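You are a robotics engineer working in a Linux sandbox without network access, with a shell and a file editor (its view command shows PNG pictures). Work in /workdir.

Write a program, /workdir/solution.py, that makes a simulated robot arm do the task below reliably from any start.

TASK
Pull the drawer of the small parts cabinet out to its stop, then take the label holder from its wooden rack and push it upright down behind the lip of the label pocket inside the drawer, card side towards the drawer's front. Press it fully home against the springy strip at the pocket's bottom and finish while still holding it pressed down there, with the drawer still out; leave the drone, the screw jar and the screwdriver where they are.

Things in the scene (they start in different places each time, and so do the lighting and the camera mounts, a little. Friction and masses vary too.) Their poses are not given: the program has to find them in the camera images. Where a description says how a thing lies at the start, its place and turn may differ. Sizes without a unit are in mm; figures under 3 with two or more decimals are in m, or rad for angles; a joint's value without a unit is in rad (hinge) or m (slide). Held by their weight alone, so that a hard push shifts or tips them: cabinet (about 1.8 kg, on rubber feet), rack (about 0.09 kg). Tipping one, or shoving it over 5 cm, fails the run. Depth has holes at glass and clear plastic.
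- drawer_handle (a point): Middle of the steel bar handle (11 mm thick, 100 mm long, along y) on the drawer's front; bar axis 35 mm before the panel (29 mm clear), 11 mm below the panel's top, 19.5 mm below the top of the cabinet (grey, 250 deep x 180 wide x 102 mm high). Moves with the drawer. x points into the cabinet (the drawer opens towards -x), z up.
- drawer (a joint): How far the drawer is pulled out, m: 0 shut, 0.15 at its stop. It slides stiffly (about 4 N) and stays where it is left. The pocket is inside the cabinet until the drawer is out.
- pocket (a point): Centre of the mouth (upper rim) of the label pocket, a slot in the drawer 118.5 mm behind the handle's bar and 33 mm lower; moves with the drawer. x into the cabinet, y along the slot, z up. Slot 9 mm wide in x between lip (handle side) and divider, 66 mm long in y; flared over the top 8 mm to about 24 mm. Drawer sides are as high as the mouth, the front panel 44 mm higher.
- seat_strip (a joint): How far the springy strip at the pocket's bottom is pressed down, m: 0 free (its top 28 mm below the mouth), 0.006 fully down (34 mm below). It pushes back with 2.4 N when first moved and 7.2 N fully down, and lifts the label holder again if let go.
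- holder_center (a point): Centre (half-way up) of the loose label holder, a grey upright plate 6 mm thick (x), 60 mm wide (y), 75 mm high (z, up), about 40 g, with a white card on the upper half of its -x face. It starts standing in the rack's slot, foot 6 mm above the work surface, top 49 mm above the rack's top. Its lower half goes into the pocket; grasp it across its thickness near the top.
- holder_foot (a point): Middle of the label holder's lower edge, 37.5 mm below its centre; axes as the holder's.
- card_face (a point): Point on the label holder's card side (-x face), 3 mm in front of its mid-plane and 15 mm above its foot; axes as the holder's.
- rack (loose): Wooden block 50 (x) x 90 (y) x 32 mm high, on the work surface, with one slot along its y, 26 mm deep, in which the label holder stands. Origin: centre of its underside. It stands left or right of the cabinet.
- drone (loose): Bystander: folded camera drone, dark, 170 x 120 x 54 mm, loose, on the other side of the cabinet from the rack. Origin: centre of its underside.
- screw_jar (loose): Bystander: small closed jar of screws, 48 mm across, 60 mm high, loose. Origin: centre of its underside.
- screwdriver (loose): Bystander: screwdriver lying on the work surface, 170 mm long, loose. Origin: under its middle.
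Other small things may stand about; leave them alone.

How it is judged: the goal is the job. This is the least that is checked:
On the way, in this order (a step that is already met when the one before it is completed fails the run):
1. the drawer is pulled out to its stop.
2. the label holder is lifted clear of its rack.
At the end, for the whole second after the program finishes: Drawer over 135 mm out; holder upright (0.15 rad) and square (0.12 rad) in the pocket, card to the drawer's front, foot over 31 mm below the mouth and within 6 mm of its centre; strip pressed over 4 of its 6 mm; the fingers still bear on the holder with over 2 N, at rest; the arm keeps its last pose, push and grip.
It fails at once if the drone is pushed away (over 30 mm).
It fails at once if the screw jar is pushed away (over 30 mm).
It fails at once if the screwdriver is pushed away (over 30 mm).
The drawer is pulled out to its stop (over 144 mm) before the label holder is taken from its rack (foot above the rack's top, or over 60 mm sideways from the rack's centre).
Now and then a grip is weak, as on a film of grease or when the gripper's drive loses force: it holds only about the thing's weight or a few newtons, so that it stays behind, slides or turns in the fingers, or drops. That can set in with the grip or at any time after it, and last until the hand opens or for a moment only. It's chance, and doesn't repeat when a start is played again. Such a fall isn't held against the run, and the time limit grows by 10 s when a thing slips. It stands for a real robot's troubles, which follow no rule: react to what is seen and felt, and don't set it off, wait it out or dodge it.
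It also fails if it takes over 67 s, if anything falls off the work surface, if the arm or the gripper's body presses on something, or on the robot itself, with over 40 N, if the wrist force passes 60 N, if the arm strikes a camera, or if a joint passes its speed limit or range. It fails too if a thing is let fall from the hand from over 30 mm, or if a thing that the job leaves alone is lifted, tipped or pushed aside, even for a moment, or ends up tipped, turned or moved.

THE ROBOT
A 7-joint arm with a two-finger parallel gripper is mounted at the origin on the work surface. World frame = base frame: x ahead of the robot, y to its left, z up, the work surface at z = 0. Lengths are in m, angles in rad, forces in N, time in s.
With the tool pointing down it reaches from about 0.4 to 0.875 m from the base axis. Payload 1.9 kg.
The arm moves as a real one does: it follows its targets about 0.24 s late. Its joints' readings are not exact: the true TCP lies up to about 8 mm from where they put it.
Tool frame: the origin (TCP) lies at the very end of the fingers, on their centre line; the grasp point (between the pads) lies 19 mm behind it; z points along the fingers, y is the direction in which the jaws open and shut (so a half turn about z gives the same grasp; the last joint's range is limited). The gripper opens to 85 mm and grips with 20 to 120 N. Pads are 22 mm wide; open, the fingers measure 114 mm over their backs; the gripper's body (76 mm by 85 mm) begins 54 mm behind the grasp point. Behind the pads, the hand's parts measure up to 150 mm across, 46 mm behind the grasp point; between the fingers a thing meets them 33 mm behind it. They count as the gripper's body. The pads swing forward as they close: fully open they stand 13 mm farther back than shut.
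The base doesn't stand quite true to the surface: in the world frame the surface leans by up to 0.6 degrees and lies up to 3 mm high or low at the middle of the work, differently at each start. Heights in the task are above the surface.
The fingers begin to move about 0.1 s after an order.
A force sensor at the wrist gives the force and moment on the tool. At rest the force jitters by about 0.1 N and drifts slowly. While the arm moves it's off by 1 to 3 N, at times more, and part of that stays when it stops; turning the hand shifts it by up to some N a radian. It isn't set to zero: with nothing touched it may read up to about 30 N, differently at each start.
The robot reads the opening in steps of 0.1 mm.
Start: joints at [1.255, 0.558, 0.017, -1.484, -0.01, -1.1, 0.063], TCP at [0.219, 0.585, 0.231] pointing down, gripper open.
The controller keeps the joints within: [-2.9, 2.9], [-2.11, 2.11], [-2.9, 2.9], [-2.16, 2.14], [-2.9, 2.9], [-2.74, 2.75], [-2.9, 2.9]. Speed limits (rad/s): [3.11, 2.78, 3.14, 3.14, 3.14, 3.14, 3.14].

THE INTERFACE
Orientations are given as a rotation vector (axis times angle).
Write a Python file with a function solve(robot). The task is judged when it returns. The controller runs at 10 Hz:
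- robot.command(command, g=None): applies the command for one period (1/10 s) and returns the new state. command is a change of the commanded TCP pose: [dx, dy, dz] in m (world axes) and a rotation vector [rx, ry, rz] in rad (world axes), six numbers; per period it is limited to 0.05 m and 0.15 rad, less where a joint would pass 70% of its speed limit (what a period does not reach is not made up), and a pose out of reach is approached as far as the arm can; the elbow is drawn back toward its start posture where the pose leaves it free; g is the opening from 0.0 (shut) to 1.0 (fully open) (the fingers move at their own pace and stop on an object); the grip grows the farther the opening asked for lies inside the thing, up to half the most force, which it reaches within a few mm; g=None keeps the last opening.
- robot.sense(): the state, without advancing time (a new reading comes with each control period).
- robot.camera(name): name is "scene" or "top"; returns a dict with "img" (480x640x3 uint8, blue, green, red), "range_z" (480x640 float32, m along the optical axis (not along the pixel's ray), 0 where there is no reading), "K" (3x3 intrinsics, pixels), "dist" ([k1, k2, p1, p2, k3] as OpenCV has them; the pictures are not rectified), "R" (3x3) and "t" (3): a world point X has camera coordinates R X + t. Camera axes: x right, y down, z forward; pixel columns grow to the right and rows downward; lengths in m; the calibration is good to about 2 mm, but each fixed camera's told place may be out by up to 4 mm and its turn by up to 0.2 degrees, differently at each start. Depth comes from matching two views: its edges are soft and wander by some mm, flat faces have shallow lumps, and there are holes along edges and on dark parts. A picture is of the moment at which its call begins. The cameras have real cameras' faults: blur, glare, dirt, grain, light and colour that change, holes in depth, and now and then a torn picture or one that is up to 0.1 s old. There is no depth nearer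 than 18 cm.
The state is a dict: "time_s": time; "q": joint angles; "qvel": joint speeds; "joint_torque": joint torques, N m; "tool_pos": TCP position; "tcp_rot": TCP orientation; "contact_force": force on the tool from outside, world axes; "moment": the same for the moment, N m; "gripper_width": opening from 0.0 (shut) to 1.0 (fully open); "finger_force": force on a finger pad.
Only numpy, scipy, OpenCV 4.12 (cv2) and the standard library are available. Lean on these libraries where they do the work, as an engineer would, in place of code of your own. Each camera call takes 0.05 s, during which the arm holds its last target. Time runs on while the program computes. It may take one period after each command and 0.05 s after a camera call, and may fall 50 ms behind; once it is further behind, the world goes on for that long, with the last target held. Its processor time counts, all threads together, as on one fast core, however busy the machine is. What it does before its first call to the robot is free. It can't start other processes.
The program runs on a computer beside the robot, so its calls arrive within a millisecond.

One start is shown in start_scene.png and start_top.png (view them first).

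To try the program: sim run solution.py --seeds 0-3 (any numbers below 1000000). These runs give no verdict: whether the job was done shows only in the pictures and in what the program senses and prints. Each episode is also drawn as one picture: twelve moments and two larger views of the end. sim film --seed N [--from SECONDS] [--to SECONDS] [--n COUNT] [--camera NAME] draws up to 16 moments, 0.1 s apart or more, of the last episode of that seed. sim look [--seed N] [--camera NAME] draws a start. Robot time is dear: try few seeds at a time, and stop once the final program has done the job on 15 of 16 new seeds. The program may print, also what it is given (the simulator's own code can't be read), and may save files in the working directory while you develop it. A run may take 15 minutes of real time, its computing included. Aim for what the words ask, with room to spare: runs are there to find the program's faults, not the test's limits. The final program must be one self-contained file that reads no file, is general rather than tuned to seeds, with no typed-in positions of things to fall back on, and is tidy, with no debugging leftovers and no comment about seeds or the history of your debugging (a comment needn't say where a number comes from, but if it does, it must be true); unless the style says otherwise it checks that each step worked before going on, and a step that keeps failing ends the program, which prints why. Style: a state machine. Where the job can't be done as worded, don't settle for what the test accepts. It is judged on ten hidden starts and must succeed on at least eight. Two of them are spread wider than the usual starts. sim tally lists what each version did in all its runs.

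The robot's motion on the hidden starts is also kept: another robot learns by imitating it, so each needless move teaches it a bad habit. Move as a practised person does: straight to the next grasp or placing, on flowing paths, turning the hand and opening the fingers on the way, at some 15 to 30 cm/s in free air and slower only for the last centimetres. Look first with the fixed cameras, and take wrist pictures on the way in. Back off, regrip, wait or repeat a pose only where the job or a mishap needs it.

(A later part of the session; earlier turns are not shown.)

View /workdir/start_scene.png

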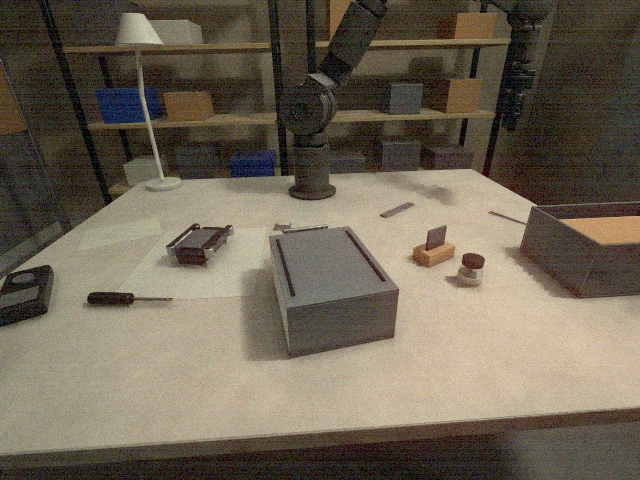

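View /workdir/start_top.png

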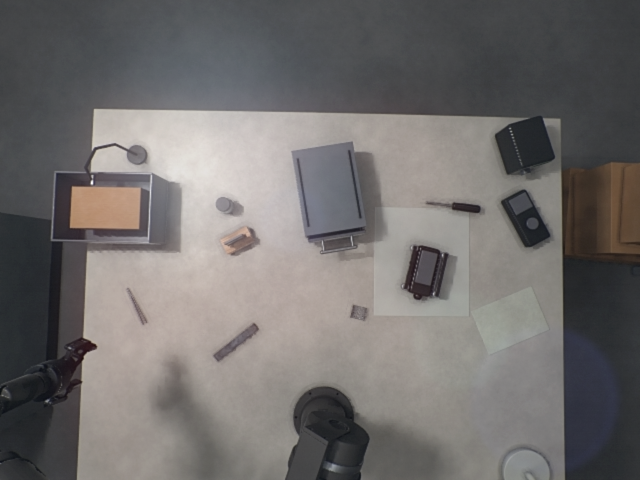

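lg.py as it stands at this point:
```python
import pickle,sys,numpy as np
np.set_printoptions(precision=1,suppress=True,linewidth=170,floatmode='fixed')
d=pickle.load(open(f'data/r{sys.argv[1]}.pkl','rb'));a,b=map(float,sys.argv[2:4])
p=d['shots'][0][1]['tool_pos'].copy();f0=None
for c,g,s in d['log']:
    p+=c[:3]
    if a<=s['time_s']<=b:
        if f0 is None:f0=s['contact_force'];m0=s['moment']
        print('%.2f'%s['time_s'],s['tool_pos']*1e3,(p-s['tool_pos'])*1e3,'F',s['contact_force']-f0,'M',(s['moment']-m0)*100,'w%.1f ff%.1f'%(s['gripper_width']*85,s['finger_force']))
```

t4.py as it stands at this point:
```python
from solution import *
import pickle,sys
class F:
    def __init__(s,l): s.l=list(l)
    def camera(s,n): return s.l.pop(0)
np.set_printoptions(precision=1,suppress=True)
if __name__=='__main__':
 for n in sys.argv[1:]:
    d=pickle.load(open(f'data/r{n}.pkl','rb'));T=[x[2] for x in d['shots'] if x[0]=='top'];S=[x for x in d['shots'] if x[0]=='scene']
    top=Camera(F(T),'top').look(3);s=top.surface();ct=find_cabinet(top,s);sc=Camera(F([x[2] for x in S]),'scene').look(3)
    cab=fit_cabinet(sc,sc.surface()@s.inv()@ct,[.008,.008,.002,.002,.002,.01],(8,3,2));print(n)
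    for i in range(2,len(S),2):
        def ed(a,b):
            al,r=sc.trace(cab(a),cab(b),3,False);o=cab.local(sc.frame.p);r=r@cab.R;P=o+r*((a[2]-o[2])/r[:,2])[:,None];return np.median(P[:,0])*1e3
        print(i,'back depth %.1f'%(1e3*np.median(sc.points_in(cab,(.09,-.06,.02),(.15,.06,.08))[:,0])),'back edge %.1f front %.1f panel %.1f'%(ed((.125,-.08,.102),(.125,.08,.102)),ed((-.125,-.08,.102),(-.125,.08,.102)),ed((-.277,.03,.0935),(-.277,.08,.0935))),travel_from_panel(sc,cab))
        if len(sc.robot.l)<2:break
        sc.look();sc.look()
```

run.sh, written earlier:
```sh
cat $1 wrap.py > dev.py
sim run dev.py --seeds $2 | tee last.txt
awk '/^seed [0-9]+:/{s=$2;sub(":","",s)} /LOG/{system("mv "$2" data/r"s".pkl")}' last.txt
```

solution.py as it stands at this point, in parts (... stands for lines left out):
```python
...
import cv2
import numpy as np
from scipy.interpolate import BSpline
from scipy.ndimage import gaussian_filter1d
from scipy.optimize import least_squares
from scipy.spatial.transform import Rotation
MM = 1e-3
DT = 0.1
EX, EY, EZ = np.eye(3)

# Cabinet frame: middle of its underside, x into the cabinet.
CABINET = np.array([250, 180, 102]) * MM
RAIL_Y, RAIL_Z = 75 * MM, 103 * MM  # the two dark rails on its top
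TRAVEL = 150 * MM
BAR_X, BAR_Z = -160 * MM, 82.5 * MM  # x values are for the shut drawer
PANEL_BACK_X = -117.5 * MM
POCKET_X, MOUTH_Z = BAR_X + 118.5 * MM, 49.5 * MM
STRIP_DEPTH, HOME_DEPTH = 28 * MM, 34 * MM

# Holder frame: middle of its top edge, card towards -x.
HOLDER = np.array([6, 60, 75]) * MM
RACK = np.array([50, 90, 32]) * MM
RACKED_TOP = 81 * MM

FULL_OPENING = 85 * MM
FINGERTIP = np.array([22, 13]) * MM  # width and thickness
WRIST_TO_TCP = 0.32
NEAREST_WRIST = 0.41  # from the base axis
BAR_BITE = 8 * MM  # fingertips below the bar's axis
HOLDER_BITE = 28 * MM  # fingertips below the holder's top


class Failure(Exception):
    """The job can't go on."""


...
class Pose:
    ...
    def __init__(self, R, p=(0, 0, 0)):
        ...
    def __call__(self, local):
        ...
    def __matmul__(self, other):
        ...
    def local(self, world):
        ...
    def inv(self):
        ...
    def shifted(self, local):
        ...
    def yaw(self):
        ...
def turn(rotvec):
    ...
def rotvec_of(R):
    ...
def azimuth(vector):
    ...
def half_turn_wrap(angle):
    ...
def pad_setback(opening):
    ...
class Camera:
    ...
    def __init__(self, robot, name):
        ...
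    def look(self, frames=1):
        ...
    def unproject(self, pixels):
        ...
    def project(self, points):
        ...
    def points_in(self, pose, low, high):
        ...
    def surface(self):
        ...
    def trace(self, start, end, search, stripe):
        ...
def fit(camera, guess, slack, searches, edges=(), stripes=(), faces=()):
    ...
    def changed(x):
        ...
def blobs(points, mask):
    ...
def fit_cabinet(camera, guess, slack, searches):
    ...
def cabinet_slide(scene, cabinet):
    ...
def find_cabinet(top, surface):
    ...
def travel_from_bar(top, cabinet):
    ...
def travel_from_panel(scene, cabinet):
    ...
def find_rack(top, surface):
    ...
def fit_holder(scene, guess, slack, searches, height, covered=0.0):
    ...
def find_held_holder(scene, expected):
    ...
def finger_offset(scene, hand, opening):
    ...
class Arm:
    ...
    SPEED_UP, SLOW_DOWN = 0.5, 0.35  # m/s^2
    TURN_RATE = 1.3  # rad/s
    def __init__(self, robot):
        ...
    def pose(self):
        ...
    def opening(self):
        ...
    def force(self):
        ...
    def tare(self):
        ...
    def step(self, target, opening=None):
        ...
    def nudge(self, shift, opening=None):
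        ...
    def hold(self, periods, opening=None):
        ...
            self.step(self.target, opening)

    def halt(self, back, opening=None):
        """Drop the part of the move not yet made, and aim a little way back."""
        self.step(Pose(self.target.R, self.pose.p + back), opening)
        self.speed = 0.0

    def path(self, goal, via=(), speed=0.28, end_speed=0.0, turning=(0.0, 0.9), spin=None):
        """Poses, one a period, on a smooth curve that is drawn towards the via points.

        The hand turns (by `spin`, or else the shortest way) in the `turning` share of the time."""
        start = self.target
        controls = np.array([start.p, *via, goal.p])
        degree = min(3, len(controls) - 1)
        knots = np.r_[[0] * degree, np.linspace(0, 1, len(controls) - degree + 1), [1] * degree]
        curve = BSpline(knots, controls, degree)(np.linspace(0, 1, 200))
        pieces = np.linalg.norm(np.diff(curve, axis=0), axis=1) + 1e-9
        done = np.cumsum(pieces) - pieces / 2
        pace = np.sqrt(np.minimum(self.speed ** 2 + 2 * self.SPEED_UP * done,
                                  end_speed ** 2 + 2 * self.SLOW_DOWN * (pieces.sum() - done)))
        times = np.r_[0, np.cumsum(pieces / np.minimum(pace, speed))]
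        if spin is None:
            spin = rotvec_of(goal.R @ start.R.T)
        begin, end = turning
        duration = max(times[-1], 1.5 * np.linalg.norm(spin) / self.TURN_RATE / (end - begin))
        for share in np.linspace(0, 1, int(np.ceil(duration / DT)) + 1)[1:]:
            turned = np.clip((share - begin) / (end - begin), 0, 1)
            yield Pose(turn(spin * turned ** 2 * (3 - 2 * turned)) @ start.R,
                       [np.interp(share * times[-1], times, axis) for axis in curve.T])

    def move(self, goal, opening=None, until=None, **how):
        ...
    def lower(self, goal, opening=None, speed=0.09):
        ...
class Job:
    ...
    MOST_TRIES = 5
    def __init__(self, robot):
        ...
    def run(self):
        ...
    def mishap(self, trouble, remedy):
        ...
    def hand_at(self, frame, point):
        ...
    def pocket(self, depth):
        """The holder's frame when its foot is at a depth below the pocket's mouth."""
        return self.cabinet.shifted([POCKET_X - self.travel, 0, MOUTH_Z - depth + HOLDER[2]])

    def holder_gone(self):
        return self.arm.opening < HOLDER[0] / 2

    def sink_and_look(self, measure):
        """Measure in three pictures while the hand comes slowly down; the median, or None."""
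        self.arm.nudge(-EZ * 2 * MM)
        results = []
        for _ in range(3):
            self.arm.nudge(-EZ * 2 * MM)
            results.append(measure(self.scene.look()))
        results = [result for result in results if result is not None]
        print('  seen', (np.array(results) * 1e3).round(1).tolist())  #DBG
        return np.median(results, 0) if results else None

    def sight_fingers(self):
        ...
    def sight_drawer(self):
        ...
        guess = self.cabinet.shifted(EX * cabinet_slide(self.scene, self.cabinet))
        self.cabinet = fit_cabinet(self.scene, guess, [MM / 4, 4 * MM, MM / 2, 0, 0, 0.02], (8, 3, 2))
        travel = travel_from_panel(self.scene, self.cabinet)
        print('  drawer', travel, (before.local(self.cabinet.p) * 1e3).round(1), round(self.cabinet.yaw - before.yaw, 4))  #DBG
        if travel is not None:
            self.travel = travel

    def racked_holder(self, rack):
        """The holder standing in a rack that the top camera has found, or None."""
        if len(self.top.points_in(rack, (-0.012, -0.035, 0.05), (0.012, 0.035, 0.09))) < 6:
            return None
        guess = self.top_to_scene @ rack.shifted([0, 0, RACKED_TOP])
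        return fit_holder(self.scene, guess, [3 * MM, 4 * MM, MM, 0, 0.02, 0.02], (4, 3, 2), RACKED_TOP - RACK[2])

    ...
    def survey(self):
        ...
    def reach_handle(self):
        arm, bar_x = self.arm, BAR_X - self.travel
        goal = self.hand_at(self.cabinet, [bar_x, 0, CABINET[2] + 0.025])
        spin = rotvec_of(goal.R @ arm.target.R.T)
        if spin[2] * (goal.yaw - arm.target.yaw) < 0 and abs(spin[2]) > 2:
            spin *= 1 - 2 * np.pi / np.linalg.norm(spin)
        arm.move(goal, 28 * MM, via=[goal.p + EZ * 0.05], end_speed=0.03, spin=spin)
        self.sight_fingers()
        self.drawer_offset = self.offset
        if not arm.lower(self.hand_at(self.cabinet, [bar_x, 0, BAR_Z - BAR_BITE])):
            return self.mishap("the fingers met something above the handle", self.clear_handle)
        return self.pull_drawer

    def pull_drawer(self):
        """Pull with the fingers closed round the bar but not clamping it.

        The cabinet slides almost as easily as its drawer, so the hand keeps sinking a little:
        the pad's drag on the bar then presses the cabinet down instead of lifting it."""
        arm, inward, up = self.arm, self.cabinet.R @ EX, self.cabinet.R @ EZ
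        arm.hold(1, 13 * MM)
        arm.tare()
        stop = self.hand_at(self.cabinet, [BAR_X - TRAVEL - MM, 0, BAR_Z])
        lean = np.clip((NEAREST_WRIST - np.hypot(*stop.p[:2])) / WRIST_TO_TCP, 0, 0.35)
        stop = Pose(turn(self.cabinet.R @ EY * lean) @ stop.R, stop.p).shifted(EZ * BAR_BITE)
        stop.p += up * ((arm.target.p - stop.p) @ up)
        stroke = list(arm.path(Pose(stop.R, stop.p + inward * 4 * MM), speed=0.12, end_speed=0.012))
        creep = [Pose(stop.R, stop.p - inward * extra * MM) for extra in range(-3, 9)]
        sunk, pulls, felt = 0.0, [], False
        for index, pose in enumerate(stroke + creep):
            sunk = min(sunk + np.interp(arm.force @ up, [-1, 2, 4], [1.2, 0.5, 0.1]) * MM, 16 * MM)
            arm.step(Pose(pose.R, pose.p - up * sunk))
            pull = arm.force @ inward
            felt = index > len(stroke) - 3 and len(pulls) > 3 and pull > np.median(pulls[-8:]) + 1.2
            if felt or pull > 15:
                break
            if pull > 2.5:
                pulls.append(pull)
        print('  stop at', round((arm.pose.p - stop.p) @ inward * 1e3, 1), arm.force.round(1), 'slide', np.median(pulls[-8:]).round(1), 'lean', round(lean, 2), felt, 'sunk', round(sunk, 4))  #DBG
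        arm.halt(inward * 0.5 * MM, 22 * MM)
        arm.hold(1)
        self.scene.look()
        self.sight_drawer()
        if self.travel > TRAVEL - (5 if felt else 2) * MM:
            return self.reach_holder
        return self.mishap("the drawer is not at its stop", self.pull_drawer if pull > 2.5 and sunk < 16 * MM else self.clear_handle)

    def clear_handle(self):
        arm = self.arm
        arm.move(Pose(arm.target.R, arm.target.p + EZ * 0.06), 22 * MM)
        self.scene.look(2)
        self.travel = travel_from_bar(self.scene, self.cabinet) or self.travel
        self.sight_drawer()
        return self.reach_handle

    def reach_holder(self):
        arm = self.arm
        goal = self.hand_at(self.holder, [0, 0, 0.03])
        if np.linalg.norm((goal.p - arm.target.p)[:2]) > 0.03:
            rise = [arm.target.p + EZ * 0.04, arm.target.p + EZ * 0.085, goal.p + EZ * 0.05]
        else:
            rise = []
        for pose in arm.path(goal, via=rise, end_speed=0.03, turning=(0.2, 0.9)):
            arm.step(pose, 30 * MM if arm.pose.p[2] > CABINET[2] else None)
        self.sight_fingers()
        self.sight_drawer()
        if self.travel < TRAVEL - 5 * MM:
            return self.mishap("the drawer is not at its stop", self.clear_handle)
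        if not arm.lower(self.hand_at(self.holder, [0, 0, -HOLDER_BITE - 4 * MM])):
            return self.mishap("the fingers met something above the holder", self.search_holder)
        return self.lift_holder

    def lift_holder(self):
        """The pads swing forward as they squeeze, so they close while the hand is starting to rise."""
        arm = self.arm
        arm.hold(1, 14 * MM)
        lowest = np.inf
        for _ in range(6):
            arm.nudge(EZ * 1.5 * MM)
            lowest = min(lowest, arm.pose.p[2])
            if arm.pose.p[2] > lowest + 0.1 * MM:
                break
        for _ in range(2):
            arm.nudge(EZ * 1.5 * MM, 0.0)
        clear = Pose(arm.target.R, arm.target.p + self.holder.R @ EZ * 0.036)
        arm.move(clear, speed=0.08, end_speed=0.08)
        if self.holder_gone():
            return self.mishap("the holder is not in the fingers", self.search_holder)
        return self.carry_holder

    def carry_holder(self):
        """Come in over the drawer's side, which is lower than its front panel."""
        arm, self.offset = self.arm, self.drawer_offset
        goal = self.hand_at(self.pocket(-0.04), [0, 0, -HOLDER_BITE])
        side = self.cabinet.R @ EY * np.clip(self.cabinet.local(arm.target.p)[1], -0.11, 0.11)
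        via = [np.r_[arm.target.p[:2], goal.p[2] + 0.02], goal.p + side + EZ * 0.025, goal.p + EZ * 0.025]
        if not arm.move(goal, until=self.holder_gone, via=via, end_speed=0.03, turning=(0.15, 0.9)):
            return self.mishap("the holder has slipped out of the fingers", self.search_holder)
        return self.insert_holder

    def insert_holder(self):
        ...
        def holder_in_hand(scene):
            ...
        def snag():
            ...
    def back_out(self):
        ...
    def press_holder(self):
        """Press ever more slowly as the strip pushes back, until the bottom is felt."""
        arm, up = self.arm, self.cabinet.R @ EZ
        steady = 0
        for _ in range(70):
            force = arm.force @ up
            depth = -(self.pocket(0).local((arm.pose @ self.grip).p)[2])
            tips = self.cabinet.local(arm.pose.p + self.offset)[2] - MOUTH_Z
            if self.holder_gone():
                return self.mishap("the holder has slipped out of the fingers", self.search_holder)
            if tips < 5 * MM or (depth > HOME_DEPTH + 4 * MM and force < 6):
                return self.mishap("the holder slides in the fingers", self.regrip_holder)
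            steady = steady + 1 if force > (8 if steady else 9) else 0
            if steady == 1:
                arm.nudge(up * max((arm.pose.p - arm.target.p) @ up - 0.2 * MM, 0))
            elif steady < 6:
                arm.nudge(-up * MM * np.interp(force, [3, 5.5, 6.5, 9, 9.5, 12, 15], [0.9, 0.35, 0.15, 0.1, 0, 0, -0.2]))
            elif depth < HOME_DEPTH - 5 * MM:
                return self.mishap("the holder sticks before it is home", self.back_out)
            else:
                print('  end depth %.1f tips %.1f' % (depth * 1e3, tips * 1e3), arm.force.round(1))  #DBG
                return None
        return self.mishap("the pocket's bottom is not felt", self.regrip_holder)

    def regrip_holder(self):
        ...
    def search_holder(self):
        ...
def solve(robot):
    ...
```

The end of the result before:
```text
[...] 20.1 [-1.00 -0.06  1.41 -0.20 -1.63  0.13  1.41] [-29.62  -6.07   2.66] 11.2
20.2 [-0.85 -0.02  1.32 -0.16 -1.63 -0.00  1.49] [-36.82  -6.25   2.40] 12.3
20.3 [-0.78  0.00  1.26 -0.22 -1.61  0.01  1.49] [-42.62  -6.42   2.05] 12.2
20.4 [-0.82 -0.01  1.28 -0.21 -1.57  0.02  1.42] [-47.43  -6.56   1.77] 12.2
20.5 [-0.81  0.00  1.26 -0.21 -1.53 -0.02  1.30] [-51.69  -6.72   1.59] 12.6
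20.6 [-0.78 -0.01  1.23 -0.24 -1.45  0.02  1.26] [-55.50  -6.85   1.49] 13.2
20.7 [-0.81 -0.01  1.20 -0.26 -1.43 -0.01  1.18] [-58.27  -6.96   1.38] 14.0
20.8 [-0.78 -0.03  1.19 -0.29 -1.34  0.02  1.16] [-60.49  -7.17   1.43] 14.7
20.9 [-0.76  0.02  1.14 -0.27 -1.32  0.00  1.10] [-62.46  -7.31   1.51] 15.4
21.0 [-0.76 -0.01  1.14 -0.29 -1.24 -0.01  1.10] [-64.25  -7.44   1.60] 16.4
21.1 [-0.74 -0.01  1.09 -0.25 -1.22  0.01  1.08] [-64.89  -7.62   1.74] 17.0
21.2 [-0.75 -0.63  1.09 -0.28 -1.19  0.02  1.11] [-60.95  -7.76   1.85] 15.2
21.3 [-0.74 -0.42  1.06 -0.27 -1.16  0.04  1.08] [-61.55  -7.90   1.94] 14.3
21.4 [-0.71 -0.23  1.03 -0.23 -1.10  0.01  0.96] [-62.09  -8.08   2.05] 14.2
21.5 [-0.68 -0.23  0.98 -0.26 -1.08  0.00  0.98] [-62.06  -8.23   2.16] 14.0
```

```bash
cd /workdir; cat > ed.py <<'E'
class Ed:
    def __init__(s,f='solution.py'): s.f=f;s.s=open(f).read()
    def rep(s,a,b):
        assert s.s.count(a)==1,(s.s.count(a),a)
        s.s=s.s.replace(a,b)
    def between(s,a,b,new):
        i=s.s.index(a);j=s.s.index(b,i);s.s=s.s[:i]+new+s.s[j:]
    def save(s): open(s.f,'w').write(s.s)
E
python3 - <<'E'
from ed import Ed
e=Ed()
e.rep("HOLDER_BITE = 28 * MM  # fingertips below the holder's top","HOLDER_BITE = 26 * MM  # fingertips below the holder's top\nFIRM_GRIP = 40  # N on a pad")
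e.rep("""self.clear_handle)
        return self.pull_drawer
""","""self.clear_handle)
        arm.hold(2)
        arm.tare()
        arm.hold(1, 13 * MM)
        self.sunk, self.pulls = 0.0, []
        return self.pull_drawer
""".replace("        arm.hold(2)\n","        arm.hold(1)\n"))
e.between("    def pull_drawer(self):","    def clear_handle",'''    def pull_drawer(self):
        """Draw the drawer to just short of its stop, fingers round the bar but not clamping it."""
        arm = self.arm
        for index, pose in enumerate(arm.path(self.hand_on_bar(TRAVEL - 4 * MM), speed=0.12, end_speed=0.012)):
            if self.draw(pose, least_sink=0.9 * MM * (index < 6)) > 15:
                return self.mishap("the drawer jams", self.clear_handle)
        if len(self.pulls) < 3:
            return self.mishap("the fingers are not pulling the handle", self.clear_handle)
        return self.feel_stop

    def feel_stop(self):
        arm, felt = self.arm, False
        self.scene.look()
        self.sight_drawer()
        goal = self.hand_on_bar(TRAVEL + 8 * MM)
        if np.linalg.norm(goal.p - arm.target.p) > 0.03:
            return self.mishap("the cabinet has slid along with the drawer", self.pull_drawer)
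        for pose in arm.path(goal, speed=0.011, end_speed=0.011):
            sliding = np.median(self.pulls[-8:])
            felt = self.draw(pose) > sliding + 1.2
            if felt:
                break
        print('  stop at', round(np.linalg.norm(arm.pose.p - goal.p) * 1e3 - 8, 1), arm.force.round(1), 'slide', sliding.round(1), felt, 'sunk', round(self.sunk, 4))  #DBG
        arm.halt(self.cabinet.R @ EX * 2.5 * MM, 24 * MM)
        arm.hold(1)
        self.scene.look()
        self.sight_drawer()
        if self.travel < TRAVEL - (4.5 if felt else 3) * MM:
            return self.mishap("the drawer is not at its stop", self.clear_handle)
        return self.reach_holder

''')
e.rep("    def racked_holder(",'''    def hand_on_bar(self, travel):
        """The arm's pose for a travel of the drawer; near the base the hand leans about the bar."""
        hand = self.hand_at(self.cabinet, [BAR_X - travel - MM, 0, BAR_Z])
        lean = np.clip((NEAREST_WRIST - np.hypot(*hand.p[:2])) / WRIST_TO_TCP, 0, 0.35)
        return Pose(turn(self.cabinet.R @ EY * lean) @ hand.R, hand.p).shifted(EZ * (BAR_BITE + self.sunk))

    def draw(self, pose, least_sink=0.0):
        """One period of pulling the drawer; returns the pull.

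        The cabinet slides almost as easily as its drawer, so the hand keeps sinking a little:
        the pad's drag on the bar then presses the cabinet down instead of lifting it."""
        arm = self.arm
        sink = max(least_sink, np.interp(arm.force[2], [-1, 2, 4], [1.2, 0.5, 0.1]) * MM)
        self.sunk = min(self.sunk + sink, 18 * MM)
        height = self.hand_on_bar(TRAVEL).p - pose.p
        arm.step(Pose(pose.R, pose.p))
        pull = arm.force @ self.cabinet.R[:, 0]
        if pull > 2.5:
            self.pulls.append(pull)
        return pull

    def racked_holder(''')
# the pull is parametrised by the drawer's travel
e.between("        height = self.hand_on_bar(TRAVEL)","        pull = arm.force","        arm.step(self.hand_on_bar(travel))\n        self.drawn = travel\n")
e.rep("def draw(self, pose, least_sink=0.0):","def draw(self, travel, least_sink=0.0):")
e.rep('"""One period of pulling the drawer; returns the pull.','"""One period of pulling the drawer, to a travel; returns the pull.')
e.rep("self.sunk, self.pulls = 0.0, []","self.drawn, self.sunk, self.pulls = self.travel - MM, 0.0, []")
e.between("        arm = self.arm\n        for index, pose in enumerate(arm.path(self.hand_on_bar","                return self.mishap(\"the drawer jams",'''        start, short = self.drawn, max(self.drawn, TRAVEL - 4 * MM)
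        for index, done in enumerate(Arm.pacing(short - start, 0.0, 0.12, 0.012)):
            if self.draw(start + done, least_sink=0.9 * MM * (index < 6)) > 15:
''')
e.rep("""        if len(self.pulls) < 3:
""","""        if short - start > 0.02 and len(self.pulls) < 2:
""")
e.between("        arm, felt = self.arm, False","        arm.halt(self.cabinet.R @ EX * 2.5",'''        arm, felt, before = self.arm, False, self.cabinet
        self.scene.look()
        self.sight_drawer()
        slid = -before.local(self.cabinet.p)[0]
        self.drawn -= slid
        if slid > 12 * MM:
            return self.mishap("the cabinet has slid along with the drawer", self.pull_drawer)
        while not felt and self.drawn < TRAVEL + 8 * MM:
            sliding = np.median(self.pulls[-8:]) if len(self.pulls) > 2 else DRAWER_DRAG
            felt = self.draw(self.drawn + 1.1 * MM) > sliding + 1.2
        print('  stop at', round(self.drawn * 1e3, 1), arm.force.round(1), 'slide', sliding.round(1), felt, 'sunk', round(self.sunk, 4))  #DBG
''')
e.rep("TRAVEL = 150 * MM\n","TRAVEL, DRAWER_DRAG = 150 * MM, 4.0\n")
e.between("        pieces = np.linalg.norm(np.diff(curve","    def move(",'''        along = np.r_[0, np.cumsum(np.linalg.norm(np.diff(curve, axis=0), axis=1))]
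        if spin is None:
            spin = rotvec_of(goal.R @ start.R.T)
        begin, end = turning
        turn_time = 1.5 * np.linalg.norm(spin) / self.TURN_RATE / (end - begin)
        distances = self.pacing(along[-1], self.speed, speed, end_speed, turn_time)
        for period, distance in enumerate(distances, 1):
            turned = np.clip((period / len(distances) - begin) / (end - begin), 0, 1)
            yield Pose(turn(spin * turned ** 2 * (3 - 2 * turned)) @ start.R,
                       [np.interp(distance, along, axis) for axis in curve.T])

''')
e.rep("    def path(self,",'''    @classmethod
    def pacing(cls, length, start_speed, speed, end_speed, least_time=0.0):
        """The distance covered after each period of a move that speeds up and slows down evenly."""
        marks = np.linspace(0, length + 1e-6, 200)
        done = (marks[1:] + marks[:-1]) / 2
        pace = np.sqrt(np.minimum(start_speed ** 2 + 2 * cls.SPEED_UP * done,
                                  end_speed ** 2 + 2 * cls.SLOW_DOWN * (marks[-1] - done)))
        times = np.r_[0, np.cumsum(np.diff(marks) / np.minimum(pace, speed))]
        periods = int(np.ceil(max(times[-1], least_time) / DT))
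        return np.interp(np.linspace(0, times[-1], periods + 1)[1:], times, marks)

    def path(self,''')
e.rep("""        arm.move(clear, speed=0.08, end_speed=0.08)
        if self.holder_gone():
""","""        in_slot = arm.target.p[2] + 0.02
        if not arm.move(clear, until=lambda: self.grip_weak() and arm.target.p[2] < in_slot, speed=0.08, end_speed=0.08):
            return self.mishap("the grip on the holder is weak", self.retake_holder)
        if self.holder_gone():
""")
e.rep("    def carry_holder(",'''    def retake_holder(self):
        """Put the holder back down in its slot and open the fingers, for a fresh grip."""
        arm = self.arm
        arm.speed = 0.0
        arm.lower(self.hand_at(self.holder, [0, 0, -HOLDER_BITE - 4 * MM]), speed=0.04)
        arm.hold(2, 30 * MM)
        return self.lift_holder

    def carry_holder(''')
e.rep("    def sink_and_look(",'''    def grip_weak(self):
        return self.arm.state["finger_force"] < FIRM_GRIP

    def sink_and_look(''')
e.rep("            if tips < 5 * MM or (depth > HOME_DEPTH + 4 * MM and force < 6):","""            to_go = np.interp(force, [2, 7], [HOME_DEPTH - STRIP_DEPTH, 0])
            sliding = depth > STRIP_DEPTH + 4 * MM and force < 6 and self.grip_weak()
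            if sliding or tips < to_go + 3 * MM:""")
e.rep("[3, 5.5, 6.5, 9, 9.5, 12, 15], [0.9, 0.35, 0.15, 0.1, 0, 0, -0.2]","[3, 5.5, 6.5, 8, 9], [0.9, 0.35, 0.15, 0.1, 0]")
e.rep("arm.nudge(up * max((arm.pose.p - arm.target.p) @ up - 0.2 * MM, 0))","arm.nudge(up * ((arm.pose.p - arm.target.p) @ up))")
e.save()
w=Ed('wrap.py')
w.rep("    finally:\n","""    finally:
        ev=[round(r['time_s'],1) for c,g,r in log if .5<r['finger_force']<40 and r['gripper_width']<.1]
        if ev: print('  weak',ev[0],ev[-1],len(ev),min(round(r['finger_force'],1) for c,g,r in log if .5<r['finger_force']<40 and r['gripper_width']<.1))
""");w.save()
E
bash run.sh solution.py 4-11 | grep -v 'seen\|drawn,'
```

```text
seed 4: ran (19.65 s, 0.1 s of it while the program computed)
  peaks (forces smoothed over 0.04 s; joint_speed as a share of its limit): {'wrist_N': 20.15, 'joint_speed': 0.2}
  printed:
      cab [0.784 0.043 0.005] -0.15 travel 0.0169 holder [0.491 0.262 0.086] 0.62
      drawer 0.1313306273524948 [ 0.  -0.1 -0.2] 0.0007
      stop at 153.7 [ 7.4 -0.1  2.1] slide 3.7 True sunk 0.0097
      drawer 0.14847048549607605 [-0.7  0.1  0.1] 0.0018
      drawer 0.14896603128369518 [-0.   0.1  0.1] -0.0011
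      drawer 0.1480017990779548 [-0.  -0.1  0. ] 0.0018
      end depth 36.6 tips 12.0 [-3.9  0.8 17.1]
    Done: the holder is pressed home and held.
      after [0.6 1.  1.4 2.  2.5 3.  0.7 2.3 2.9 1.5]
    LOG data/r_20669_18761.pkl
seed 5: ran (20.56 s, 0.11 s of it while the program computed)
  peaks (forces smoothed over 0.04 s; joint_speed as a share of its limit): {'wrist_N': 15.26, 'joint_speed': 0.29}
  printed:
      cab [ 0.709 -0.018 -0.001] -0.08 travel 0.0039 holder [0.348 0.295 0.082] -0.34
      drawer 0.13163840654843617 [ 0.1 -0.1  0. ] 0.0007
      stop at 154.9 [ 7.3 -0.1  2.4] slide 4.2 True sunk 0.0117
      drawer 0.15072512936083599 [-0.1  0.1  0.2] 0.0016
      drawer 0.14986486370507418 [-0.3 -0.1 -0.1] -0.0
      drawer 0.1512760163323078 [0.3 0.1 0. ] -0.0014
      end depth 32.7 tips 15.7 [-2.8  1.5 13.8]
    Done: the holder is pressed home and held.
      after [ 0.2  0.1  0.4  0.3  0.4  0.5  0.5 -1.7 -0.6 -0. ]
    LOG data/r_20669_18763.pkl
seed 6: ran (21.74 s, 0.09 s of it while the program computed)
  peaks (forces smoothed over 0.04 s; joint_speed as a share of its limit): {'wrist_N': 15.6, 'joint_speed': 0.28}
  printed:
      cab [ 0.756 -0.003  0.001] -0.04 travel 0.0299 holder [ 0.407 -0.348  0.082] 0.39
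      drawer 0.13024919609212815 [-0.8  0.2 -0. ] -0.0031
      stop at 155.1 [5.9 0.5 2.8] slide 4.1 True sunk 0.0084
      drawer 0.1502352520601929 [-0.5  0.3  0.1] -0.0035
      drawer 0.15006105531754577 [-0.1 -0.  -0.1] 0.0006
      drawer 0.15056471060747106 [0.1 0.  0.1] -0.001
      end depth 36.6 tips 13.9 [-3.5  1.7 14.6]
    Done: the holder is pressed home and held.
      after [ 0.1  0.2  0.2  0.3  0.3  0.3  0.5  0.6 -1.  -0.8]
    LOG data/r_20669_18764.pkl
seed 7: ran (21.55 s, 0.1 s of it while the program computed)
  peaks (forces smoothed over 0.04 s; joint_speed as a share of its limit): {'wrist_N': 14.18, 'joint_speed': 0.27}
  printed:
      cab [ 0.683 -0.056  0.003] -0.1 travel 0.011 holder [ 0.43  -0.411  0.081] 0.3
      drawer 0.12818322998837928 [-0.2  0.   0.1] -0.0002
      stop at 154.6 [7.1 1.  2.6] slide 4.0 True sunk 0.0106
      drawer 0.14884056386429562 [-0.9  0.1  0. ] 0.0007
      drawer 0.14969447798123203 [0. 0. 0.] -0.0006
      drawer 0.14870048346522025 [-0.1 -0.   0. ] -0.0006
      end depth 34.2 tips 15.4 [-1.8  1.  13.1]
    Done: the holder is pressed home and held.
      after [ 0.  -0.1 -0.1 -0.  -0.1  0.2  0.4  0.6  0.7  0.7]
    LOG data/r_20670_18762.pkl
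seed 8: ran (19.65 s, 0.1 s of it while the program computed)
  peaks (forces smoothed over 0.04 s; joint_speed as a share of its limit): {'wrist_N': 12.14, 'joint_speed': 0.4}
  printed:
      cab [ 0.662  0.007 -0.002] 0.1 travel 0.0255 holder [0.408 0.21  0.078] -0.64
      drawer 0.12910322605132862 [-0.2 -0.1 -0.2] 0.003
      stop at 154.6 [7.4 1.5 3.9] slide 4.5 True sunk 0.012
      drawer 0.14935417051255773 [-0.3  0.  -0.1] -0.0001
      drawer 0.14937001926242716 [-0.  0.  0.] 0.0008
      drawer 0.14933681344075067 [-0.  -0.  -0.1] 0.001
      end depth 34.1 tips 14.7 [-1.2  1.3 12.2]
    Done: the holder is pressed home and held.
      after [0.2 0.3 0.2 0.2 0.1 0.2 0.2 0.2 0.2 0.2]
    LOG data/r_20696_21729.pkl
seed 9: ran (20.32 s, 0.07 s of it while the program computed)
  peaks (forces smoothed over 0.04 s; joint_speed as a share of its limit): {'wrist_N': 11.43, 'joint_speed': 0.27}
  printed:
      cab [ 0.706 -0.121 -0.002] 0.1 travel 0.021 holder [ 0.495 -0.306  0.078] -0.25
      drawer 0.12884570321558486 [ 0.1 -0.1 -0.1] 0.0023
      stop at 154.9 [4.7 3.8 2.8] slide 3.6 True sunk 0.0096
      drawer 0.1506507295958716 [-0.4  0.3 -0. ] 0.0021
      drawer 0.15038184605856264 [-0.  -0.2 -0. ] -0.0
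      drawer 0.14992447494957756 [ 0.   0.2 -0. ] -0.0002
      end depth 37.1 tips 12.3 [ 1.9 -0.2  8.4]
    Done: the holder is pressed home and held.
      after [-0.7 -1.3 -1.3 -1.4 -1.5 -1.6 -1.6 -1.5 -1.7 -1.5]
    LOG data/r_20696_21732.pkl
seed 10: ran (20.94 s, 0.09 s of it while the program computed)
  peaks (forces smoothed over 0.04 s; joint_speed as a share of its limit): {'wrist_N': 15.42, 'joint_speed': 0.24}
  printed:
      cab [ 0.695 -0.085 -0.   ] -0.13 travel 0.0142 holder [0.47  0.284 0.083] -0.03
      drawer 0.12921226012162607 [-0.2  0.2  0. ] -0.0016
      stop at 155.7 [ 8.  -0.9  2.5] slide 3.8 True sunk 0.012
      drawer 0.1504404236804438 [-1.3  0.1  0.1] -0.0004
      drawer 0.15016770756455883 [-0.   0.1  0. ] -0.0002
      drawer 0.15027915901211636 [-0.  -0.1 -0. ] 0.0001
      end depth 34.1 tips 16.8 [-1.5 -0.3 12.3]
    Done: the holder is pressed home and held.
      after [0.3 0.8 1.2 1.7 2.  2.5 3.  3.  3.  3. ]
    LOG data/r_20699_21735.pkl
seed 11: ran (20.14 s, 0.09 s of it while the program computed)
  peaks (forces smoothed over 0.04 s; joint_speed as a share of its limit): {'wrist_N': 14.32, 'joint_speed': 0.21}
  printed:
      cab [ 0.727 -0.086 -0.003] -0.17 travel 0.0013 holder [0.455 0.173 0.072] 0.65
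      drawer 0.13139722462433018 [-0.1  0.1  0. ] -0.0002
      stop at 154.7 [ 6.3 -0.1  2.9] slide 4.1 True sunk 0.0103
      drawer 0.15064923454707063 [-0.2  0.  -0. ] 0.0004
      drawer 0.15073266161746818 [ 0.  -0.  -0.1] 0.0002
      drawer 0.1510922323199973 [0.1 0.  0.1] -0.0
      end depth 35.6 tips 7.8 [-0.9  1.2 14.2]
    Done: the holder is pressed home and held.
      after [-0.2  0.1 -0.2 -0.  -0.3 -0.3 -0.4  0.  -0.1 -0.1]
    LOG data/r_20697_21738.pkl
8 run
```

```bash
cd /workdir; python3 lg.py 9 15.5 21;  python3 - <<'E'
import pickle,numpy as np
for n in(0,3):
    d=pickle.load(open(f'data/r{n}.pkl','rb'));print([(round(r['time_s'],1),round(r['finger_force']),round(r['tool_pos'][2]*1e3)) for c,g,r in d['log'] if 10.5<r['time_s']<17])
E
cat > t5.py <<'E'
from t4 import *
o=[]
for n in range(4,12):
    d=pickle.load(open(f'data/r{n}.pkl','rb'));T=[x[2] for x in d['shots'] if x[0]=='top'];S=[x for x in d['shots'] if x[0]=='scene']
    top=Camera(F(T),'top').look(3);s=top.surface();ct=find_cabinet(top,s);sc=Camera(F([x[2] for x in S]),'scene').look(3)
    cab=fit_cabinet(sc,sc.surface()@s.inv()@ct,[.008,.008,.002,.002,.002,.01],(8,3,2));rack=find_rack(top,s)
    g=cab@ct.inv()@rack.shifted([0,0,.081]);h=fit_holder(sc,g,[3*MM,4*MM,MM,0,.02,.02],(4,3,2),.049)
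    top.look();r2=find_rack(top,s)
    print(n,g.local(h.p)*1e3,rotvec_of(g.R.T@h.R)*57,'rack moved',None if r2 is None else (rack.local(r2.p)*1e3,round(57*(r2.yaw-rack.yaw),1)))
    u,v=sc.project(h.p)[0].astype(int);im=cv2.resize(sc.image[v-15:v+35,u-25:u+25],None,fx=8,fy=8,interpolation=cv2.INTER_CUBIC).clip(0,255).astype('u1')
    for q,col in((g,(0,0,255)),(h,(0,255,0))):
        for p in sc.project(q([[x,y,z] for x in(-.003,.003) for y in(-.03,.03) for z in(0,-.049)])): cv2.circle(im,tuple(((p-[u-25,v-15]+.5)*8).astype(int)),2,col,-1)
    o.append(im)
cv2.imwrite('pics/a.png',np.vstack([np.hstack(o[:4]),np.hstack(o[4:])]))
E
python3 t5.py
```

View /workdir/pics/a.png

```text
15.53 [ 517.2 -146.3   75.3] [-0.1 -0.3 -3.5] F [0.0 0.0 0.0] M [0.0 0.0 0.0] w4.9 ff60.3
15.62 [ 517.3 -146.3   74.2] [-0.2 -0.3 -3.3] F [0.1 0.1 0.5] M [-2.1 -0.1 -0.9] w4.9 ff60.3
15.72 [ 517.3 -146.3   73.2] [-0.2 -0.3 -3.2] F [0.1 0.1 0.2] M [-0.9  1.2  0.1] w4.9 ff60.3
15.82 [ 517.3 -146.3   72.3] [-0.3 -0.3 -3.2] F [-0.0  0.2  0.6] M [-1.0  0.2  0.0] w4.9 ff60.3
15.93 [ 517.3 -146.3   71.3] [-0.3 -0.3 -3.1] F [0.1 0.1 0.2] M [-0.9  0.4 -0.6] w4.9 ff60.3
16.02 [ 517.3 -146.3   70.4] [-0.2 -0.3 -3.1] F [-0.1 -0.0  0.3] M [-0.1  1.0 -0.9] w4.9 ff60.3
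16.12 [ 517.3 -146.3   69.5] [-0.2 -0.3 -3.0] F [-0.0  0.4  0.0] M [-0.9  0.2 -1.5] w4.9 ff60.3
16.23 [ 517.3 -146.3   68.6] [-0.3 -0.3 -3.0] F [-0.1  0.2  0.1] M [-1.8 -0.2 -1.6] w4.9 ff60.3
16.32 [ 517.3 -146.3   67.8] [-0.3 -0.3 -3.1] F [-0.8  0.4  3.1] M [ 6.5 14.5  0.8] w4.9 ff60.7
16.43 [ 517.3 -146.3   67.0] [-0.3 -0.2 -3.2] F [-1.7  0.7  4.4] M [12.1 31.2  2.5] w4.9 ff60.9
16.52 [ 517.3 -146.3   66.1] [-0.3 -0.2 -3.0] F [-2.3  0.7  5.0] M [16.2 48.7  4.2] w4.9 ff61.0
16.62 [ 517.3 -146.4   65.3] [-0.3 -0.2 -2.7] F [-1.6  0.7  5.7] M [20.2 33.7  2.1] w4.9 ff61.2
16.73 [ 517.2 -146.3   64.3] [-0.2 -0.2 -2.2] F [-0.7  0.2  5.8] M [ 7.3 12.2  1.5] w4.9 ff61.2
16.82 [ 517.2 -146.3   63.8] [-0.3 -0.2 -2.0] F [-0.6  0.4  6.4] M [10.5 15.7  2.0] w4.9 ff61.3
16.93 [ 517.3 -146.3   63.4] [-0.3 -0.2 -1.8] F [-0.8  0.4  6.7] M [11.2 16.1  2.4] w4.9 ff61.4
17.02 [ 517.2 -146.3   63.0] [-0.3 -0.2 -1.6] F [-0.7  0.2  7.0] M [12.2 16.2  2.4] w4.9 ff61.4
17.12 [ 517.2 -146.3   62.8] [-0.2 -0.2 -1.5] F [-0.4  0.3  7.2] M [11.9 12.1  2.7] w4.9 ff61.5
17.23 [ 517.2 -146.3   62.5] [-0.2 -0.2 -1.4] F [-0.5  0.2  7.2] M [10.9  8.4  1.9] w4.9 ff61.5
17.32 [ 517.2 -146.4   62.4] [-0.2 -0.2 -1.4] F [-0.3  0.3  8.6] M [13.6  6.7  0.6] w4.9 ff61.7
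17.43 [ 517.2 -146.4   62.3] [-0.2 -0.2 -1.4] F [-0.2  0.6 11.2] M [18.3  5.3  1.3] w4.9 ff62.1
17.52 [ 517.2 -146.4   62.3] [-0.2 -0.2  0.0] F [ 0.0  0.6 12.3] M [19.1  1.1  1.1] w4.9 ff62.3
17.62 [ 517.1 -146.3   62.3] [-0.1 -0.2 -0.0] F [ 0.7  0.5 11.2] M [ 13.6 -12.9   0.8] w4.9 ff62.1
17.73 [ 517.1 -146.3   62.3] [-0.1 -0.2 -0.0] F [ 1.2  0.4 10.3] M [  9.5 -24.7   0.7] w4.9 ff61.9
17.82 [ 517.1 -146.3   62.4] [-0.1 -0.2 -0.1] F [1.5 0.3 9.5] M [  5.8 -35.4  -0.8] w4.9 ff61.8
17.93 [ 517.0 -146.3   62.4] [-0.0 -0.2 -0.1] F [ 1.8 -0.0  8.7] M [  1.5 -43.9  -0.6] w4.9 ff61.6
18.02 [ 517.0 -146.3   62.4] [ 0.0 -0.3 -0.1] F [ 2.3 -0.0  8.1] M [ -2.2 -54.0  -0.0] w4.9 ff61.5
18.12 [ 516.9 -146.3   62.4] [ 0.1 -0.3 -0.1] F [ 2.6 -0.4  7.4] M [ -6.8 -61.9  -0.3] w4.9 ff61.4
18.23 [ 516.9 -146.3   62.4] [ 0.1 -0.3 -0.1] F [ 2.8 -0.3  7.4] M [ -6.7 -69.3  -1.1] w4.9 ff61.4
18.32 [ 516.9 -146.3   62.5] [ 0.1 -0.3 -0.2] F [ 3.2 -0.4  7.3] M [ -8.6 -76.5  -0.2] w4.9 ff61.4
18.43 [ 516.9 -146.3   62.5] [ 0.1 -0.3 -0.2] F [ 3.4 -0.7  7.2] M [-11.6 -82.4  -1.0] w4.9 ff61.4
18.52 [ 516.8 -146.3   62.5] [ 0.2 -0.3 -0.2] F [ 3.7 -0.7  7.1] M [-13.4 -90.0   0.5] w4.9 ff61.4
18.62 [ 516.8 -146.3   62.5] [ 0.2 -0.3 -0.2] F [ 4.1 -0.8  7.1] M [-14.2 -96.2  -0.4] w4.9 ff61.3
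18.73 [ 516.8 -146.3   62.6] [ 0.2 -0.3 -0.3] F [ 4.3 -0.8  7.2] M [ -16.4 -102.2   -0.9] w4.9 ff61.3
18.82 [ 516.7 -146.3   62.6] [ 0.3 -0.3 -0.3] F [ 4.6 -0.8  7.0] M [ -17.9 -109.1    0.4] w4.9 ff61.3
18.93 [ 516.7 -146.3   62.6] [ 0.3 -0.3 -0.3] F [ 4.8 -0.8  7.2] M [ -19.6 -115.4   -0.7] w4.9 ff61.3
[(10.5, 0, 77), (10.6, 0, 68), (10.7, 0, 61), (10.8, 0, 56), (10.9, 0, 53), (11.0, 0, 52), (11.1, 0, 52), (11.2, 0, 52), (11.3, 0, 52), (11.4, 0, 53), (11.5, 0, 56), (11.6, 60, 58), (11.7, 60, 59), (11.8, 60, 61), (11.9, 20, 64), (12.0, 19, 70), (12.1, 19, 77), (12.2, 19, 83), (12.3, 19, 90), (12.4, 19, 97), (12.5, 19, 106), (12.6, 19, 119), (12.7, 19, 133), (12.8, 19, 145), (12.9, 19, 154), (13.0, 19, 159), (13.1, 19, 163), (13.2, 19, 165), (13.3, 19, 167), (13.4, 19, 167), (13.5, 19, 167), (13.6, 19, 163), (13.7, 19, 156), (13.8, 19, 148), (13.9, 19, 143), (14.1, 19, 138), (14.2, 19, 135), (14.4, 19, 133), (14.5, 19, 131), (14.6, 19, 128), (14.7, 19, 124), (14.8, 19, 118), (14.9, 19, 112), (15.0, 19, 108), (15.1, 19, 105), (15.2, 19, 101), (15.3, 19, 98), (15.4, 19, 95), (15.5, 19, 91), (15.6, 19, 88), (15.7, 19, 85), (15.8, 19, 81), (15.9, 19, 79), (16.0, 19, 77), (16.1, 19, 76), (16.2, 19, 75), (16.3, 19, 74), (16.4, 19, 73), (16.5, 19, 72), (16.6, 19, 72), (16.7, 19, 71), (16.8, 19, 70), (16.9, 19, 69), (17.0, 19, 68)]
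[(10.5, 0, 95), (10.6, 0, 88), (10.7, 0, 80), (10.8, 0, 71), (10.9, 0, 63), (11.0, 0, 55), (11.1, 0, 49), (11.2, 0, 46), (11.3, 0, 45), (11.4, 0, 45), (11.5, 0, 45), (11.6, 0, 46), (11.7, 0, 47), (11.8, 61, 50), (11.9, 61, 52), (12.0, 60, 53), (12.1, 20, 56), (12.2, 18, 61), (12.3, 18, 67), (12.4, 18, 74), (12.5, 18, 81), (12.6, 18, 89), (12.7, 18, 98), (12.8, 18, 109), (12.9, 18, 121), (13.0, 18, 133), (13.1, 18, 142), (13.2, 18, 150), (13.3, 18, 155), (13.4, 18, 157), (13.5, 18, 158), (13.6, 18, 160), (13.7, 18, 161), (13.8, 18, 160), (13.9, 18, 160), (14.0, 18, 159), (14.1, 18, 157), (14.2, 18, 153), (14.3, 18, 148), (14.4, 18, 143), (14.5, 18, 138), (14.7, 18, 131), (14.8, 18, 128), (15.0, 18, 125), (15.1, 18, 124), (15.2, 18, 121), (15.3, 18, 116), (15.4, 18, 109), (15.5, 18, 103), (15.6, 18, 98), (15.7, 18, 95), (15.8, 18, 91), (15.9, 18, 88), (16.0, 18, 85), (16.1, 18, 81), (16.2, 18, 78), (16.3, 18, 75), (16.4, 18, 71), (16.5, 18, 69), (16.6, 18, 67), (16.7, 18, 66), (16.8, 18, 65), (16.9, 18, 64), (17.0, 19, 63)]
4 [-3.  -0.3 -2.3] [-0.   1.   0.5] rack moved (array([ 2.2,  0.8, -0. ]), np.float64(2.9))
5 [-1.3 -0.6 -1.8] [-0.  -0.5 -0.7] rack moved (array([-0. , -1.1,  0. ]), np.float64(0.3))
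6 [ 0.4 -1.2 -1.9] [ 0.  -0.1 -0.9] rack moved (array([0.6, 2.1, 0. ]), np.float64(-1.5))
7 [ 1.4  1.2 -0.2] [ 0.   0.7 -1.7] rack moved (array([-0.5,  3.1,  0. ]), np.float64(-2.3))
8 [-0.1  0.3 -0.7] [-0.  -0.9 -1.5] rack moved (array([-1.1, -2.3,  0. ]), np.float64(-2.3))
9 [-2.1  1.9 -3.5] [ 0.  -1.3  1.1] rack moved (array([-4.1,  4.5,  0. ]), np.float64(1.8))
10 [-2.1 -0.  -1.4] [0.  0.4 0.4] rack moved (array([-2.3, -1.7,  0. ]), np.float64(0.0))
11 [-7.1  6.9 -4.7] [-0.  -0.7  2.3] rack moved (array([-0.3,  2.7,  0. ]), np.float64(3.2))
```

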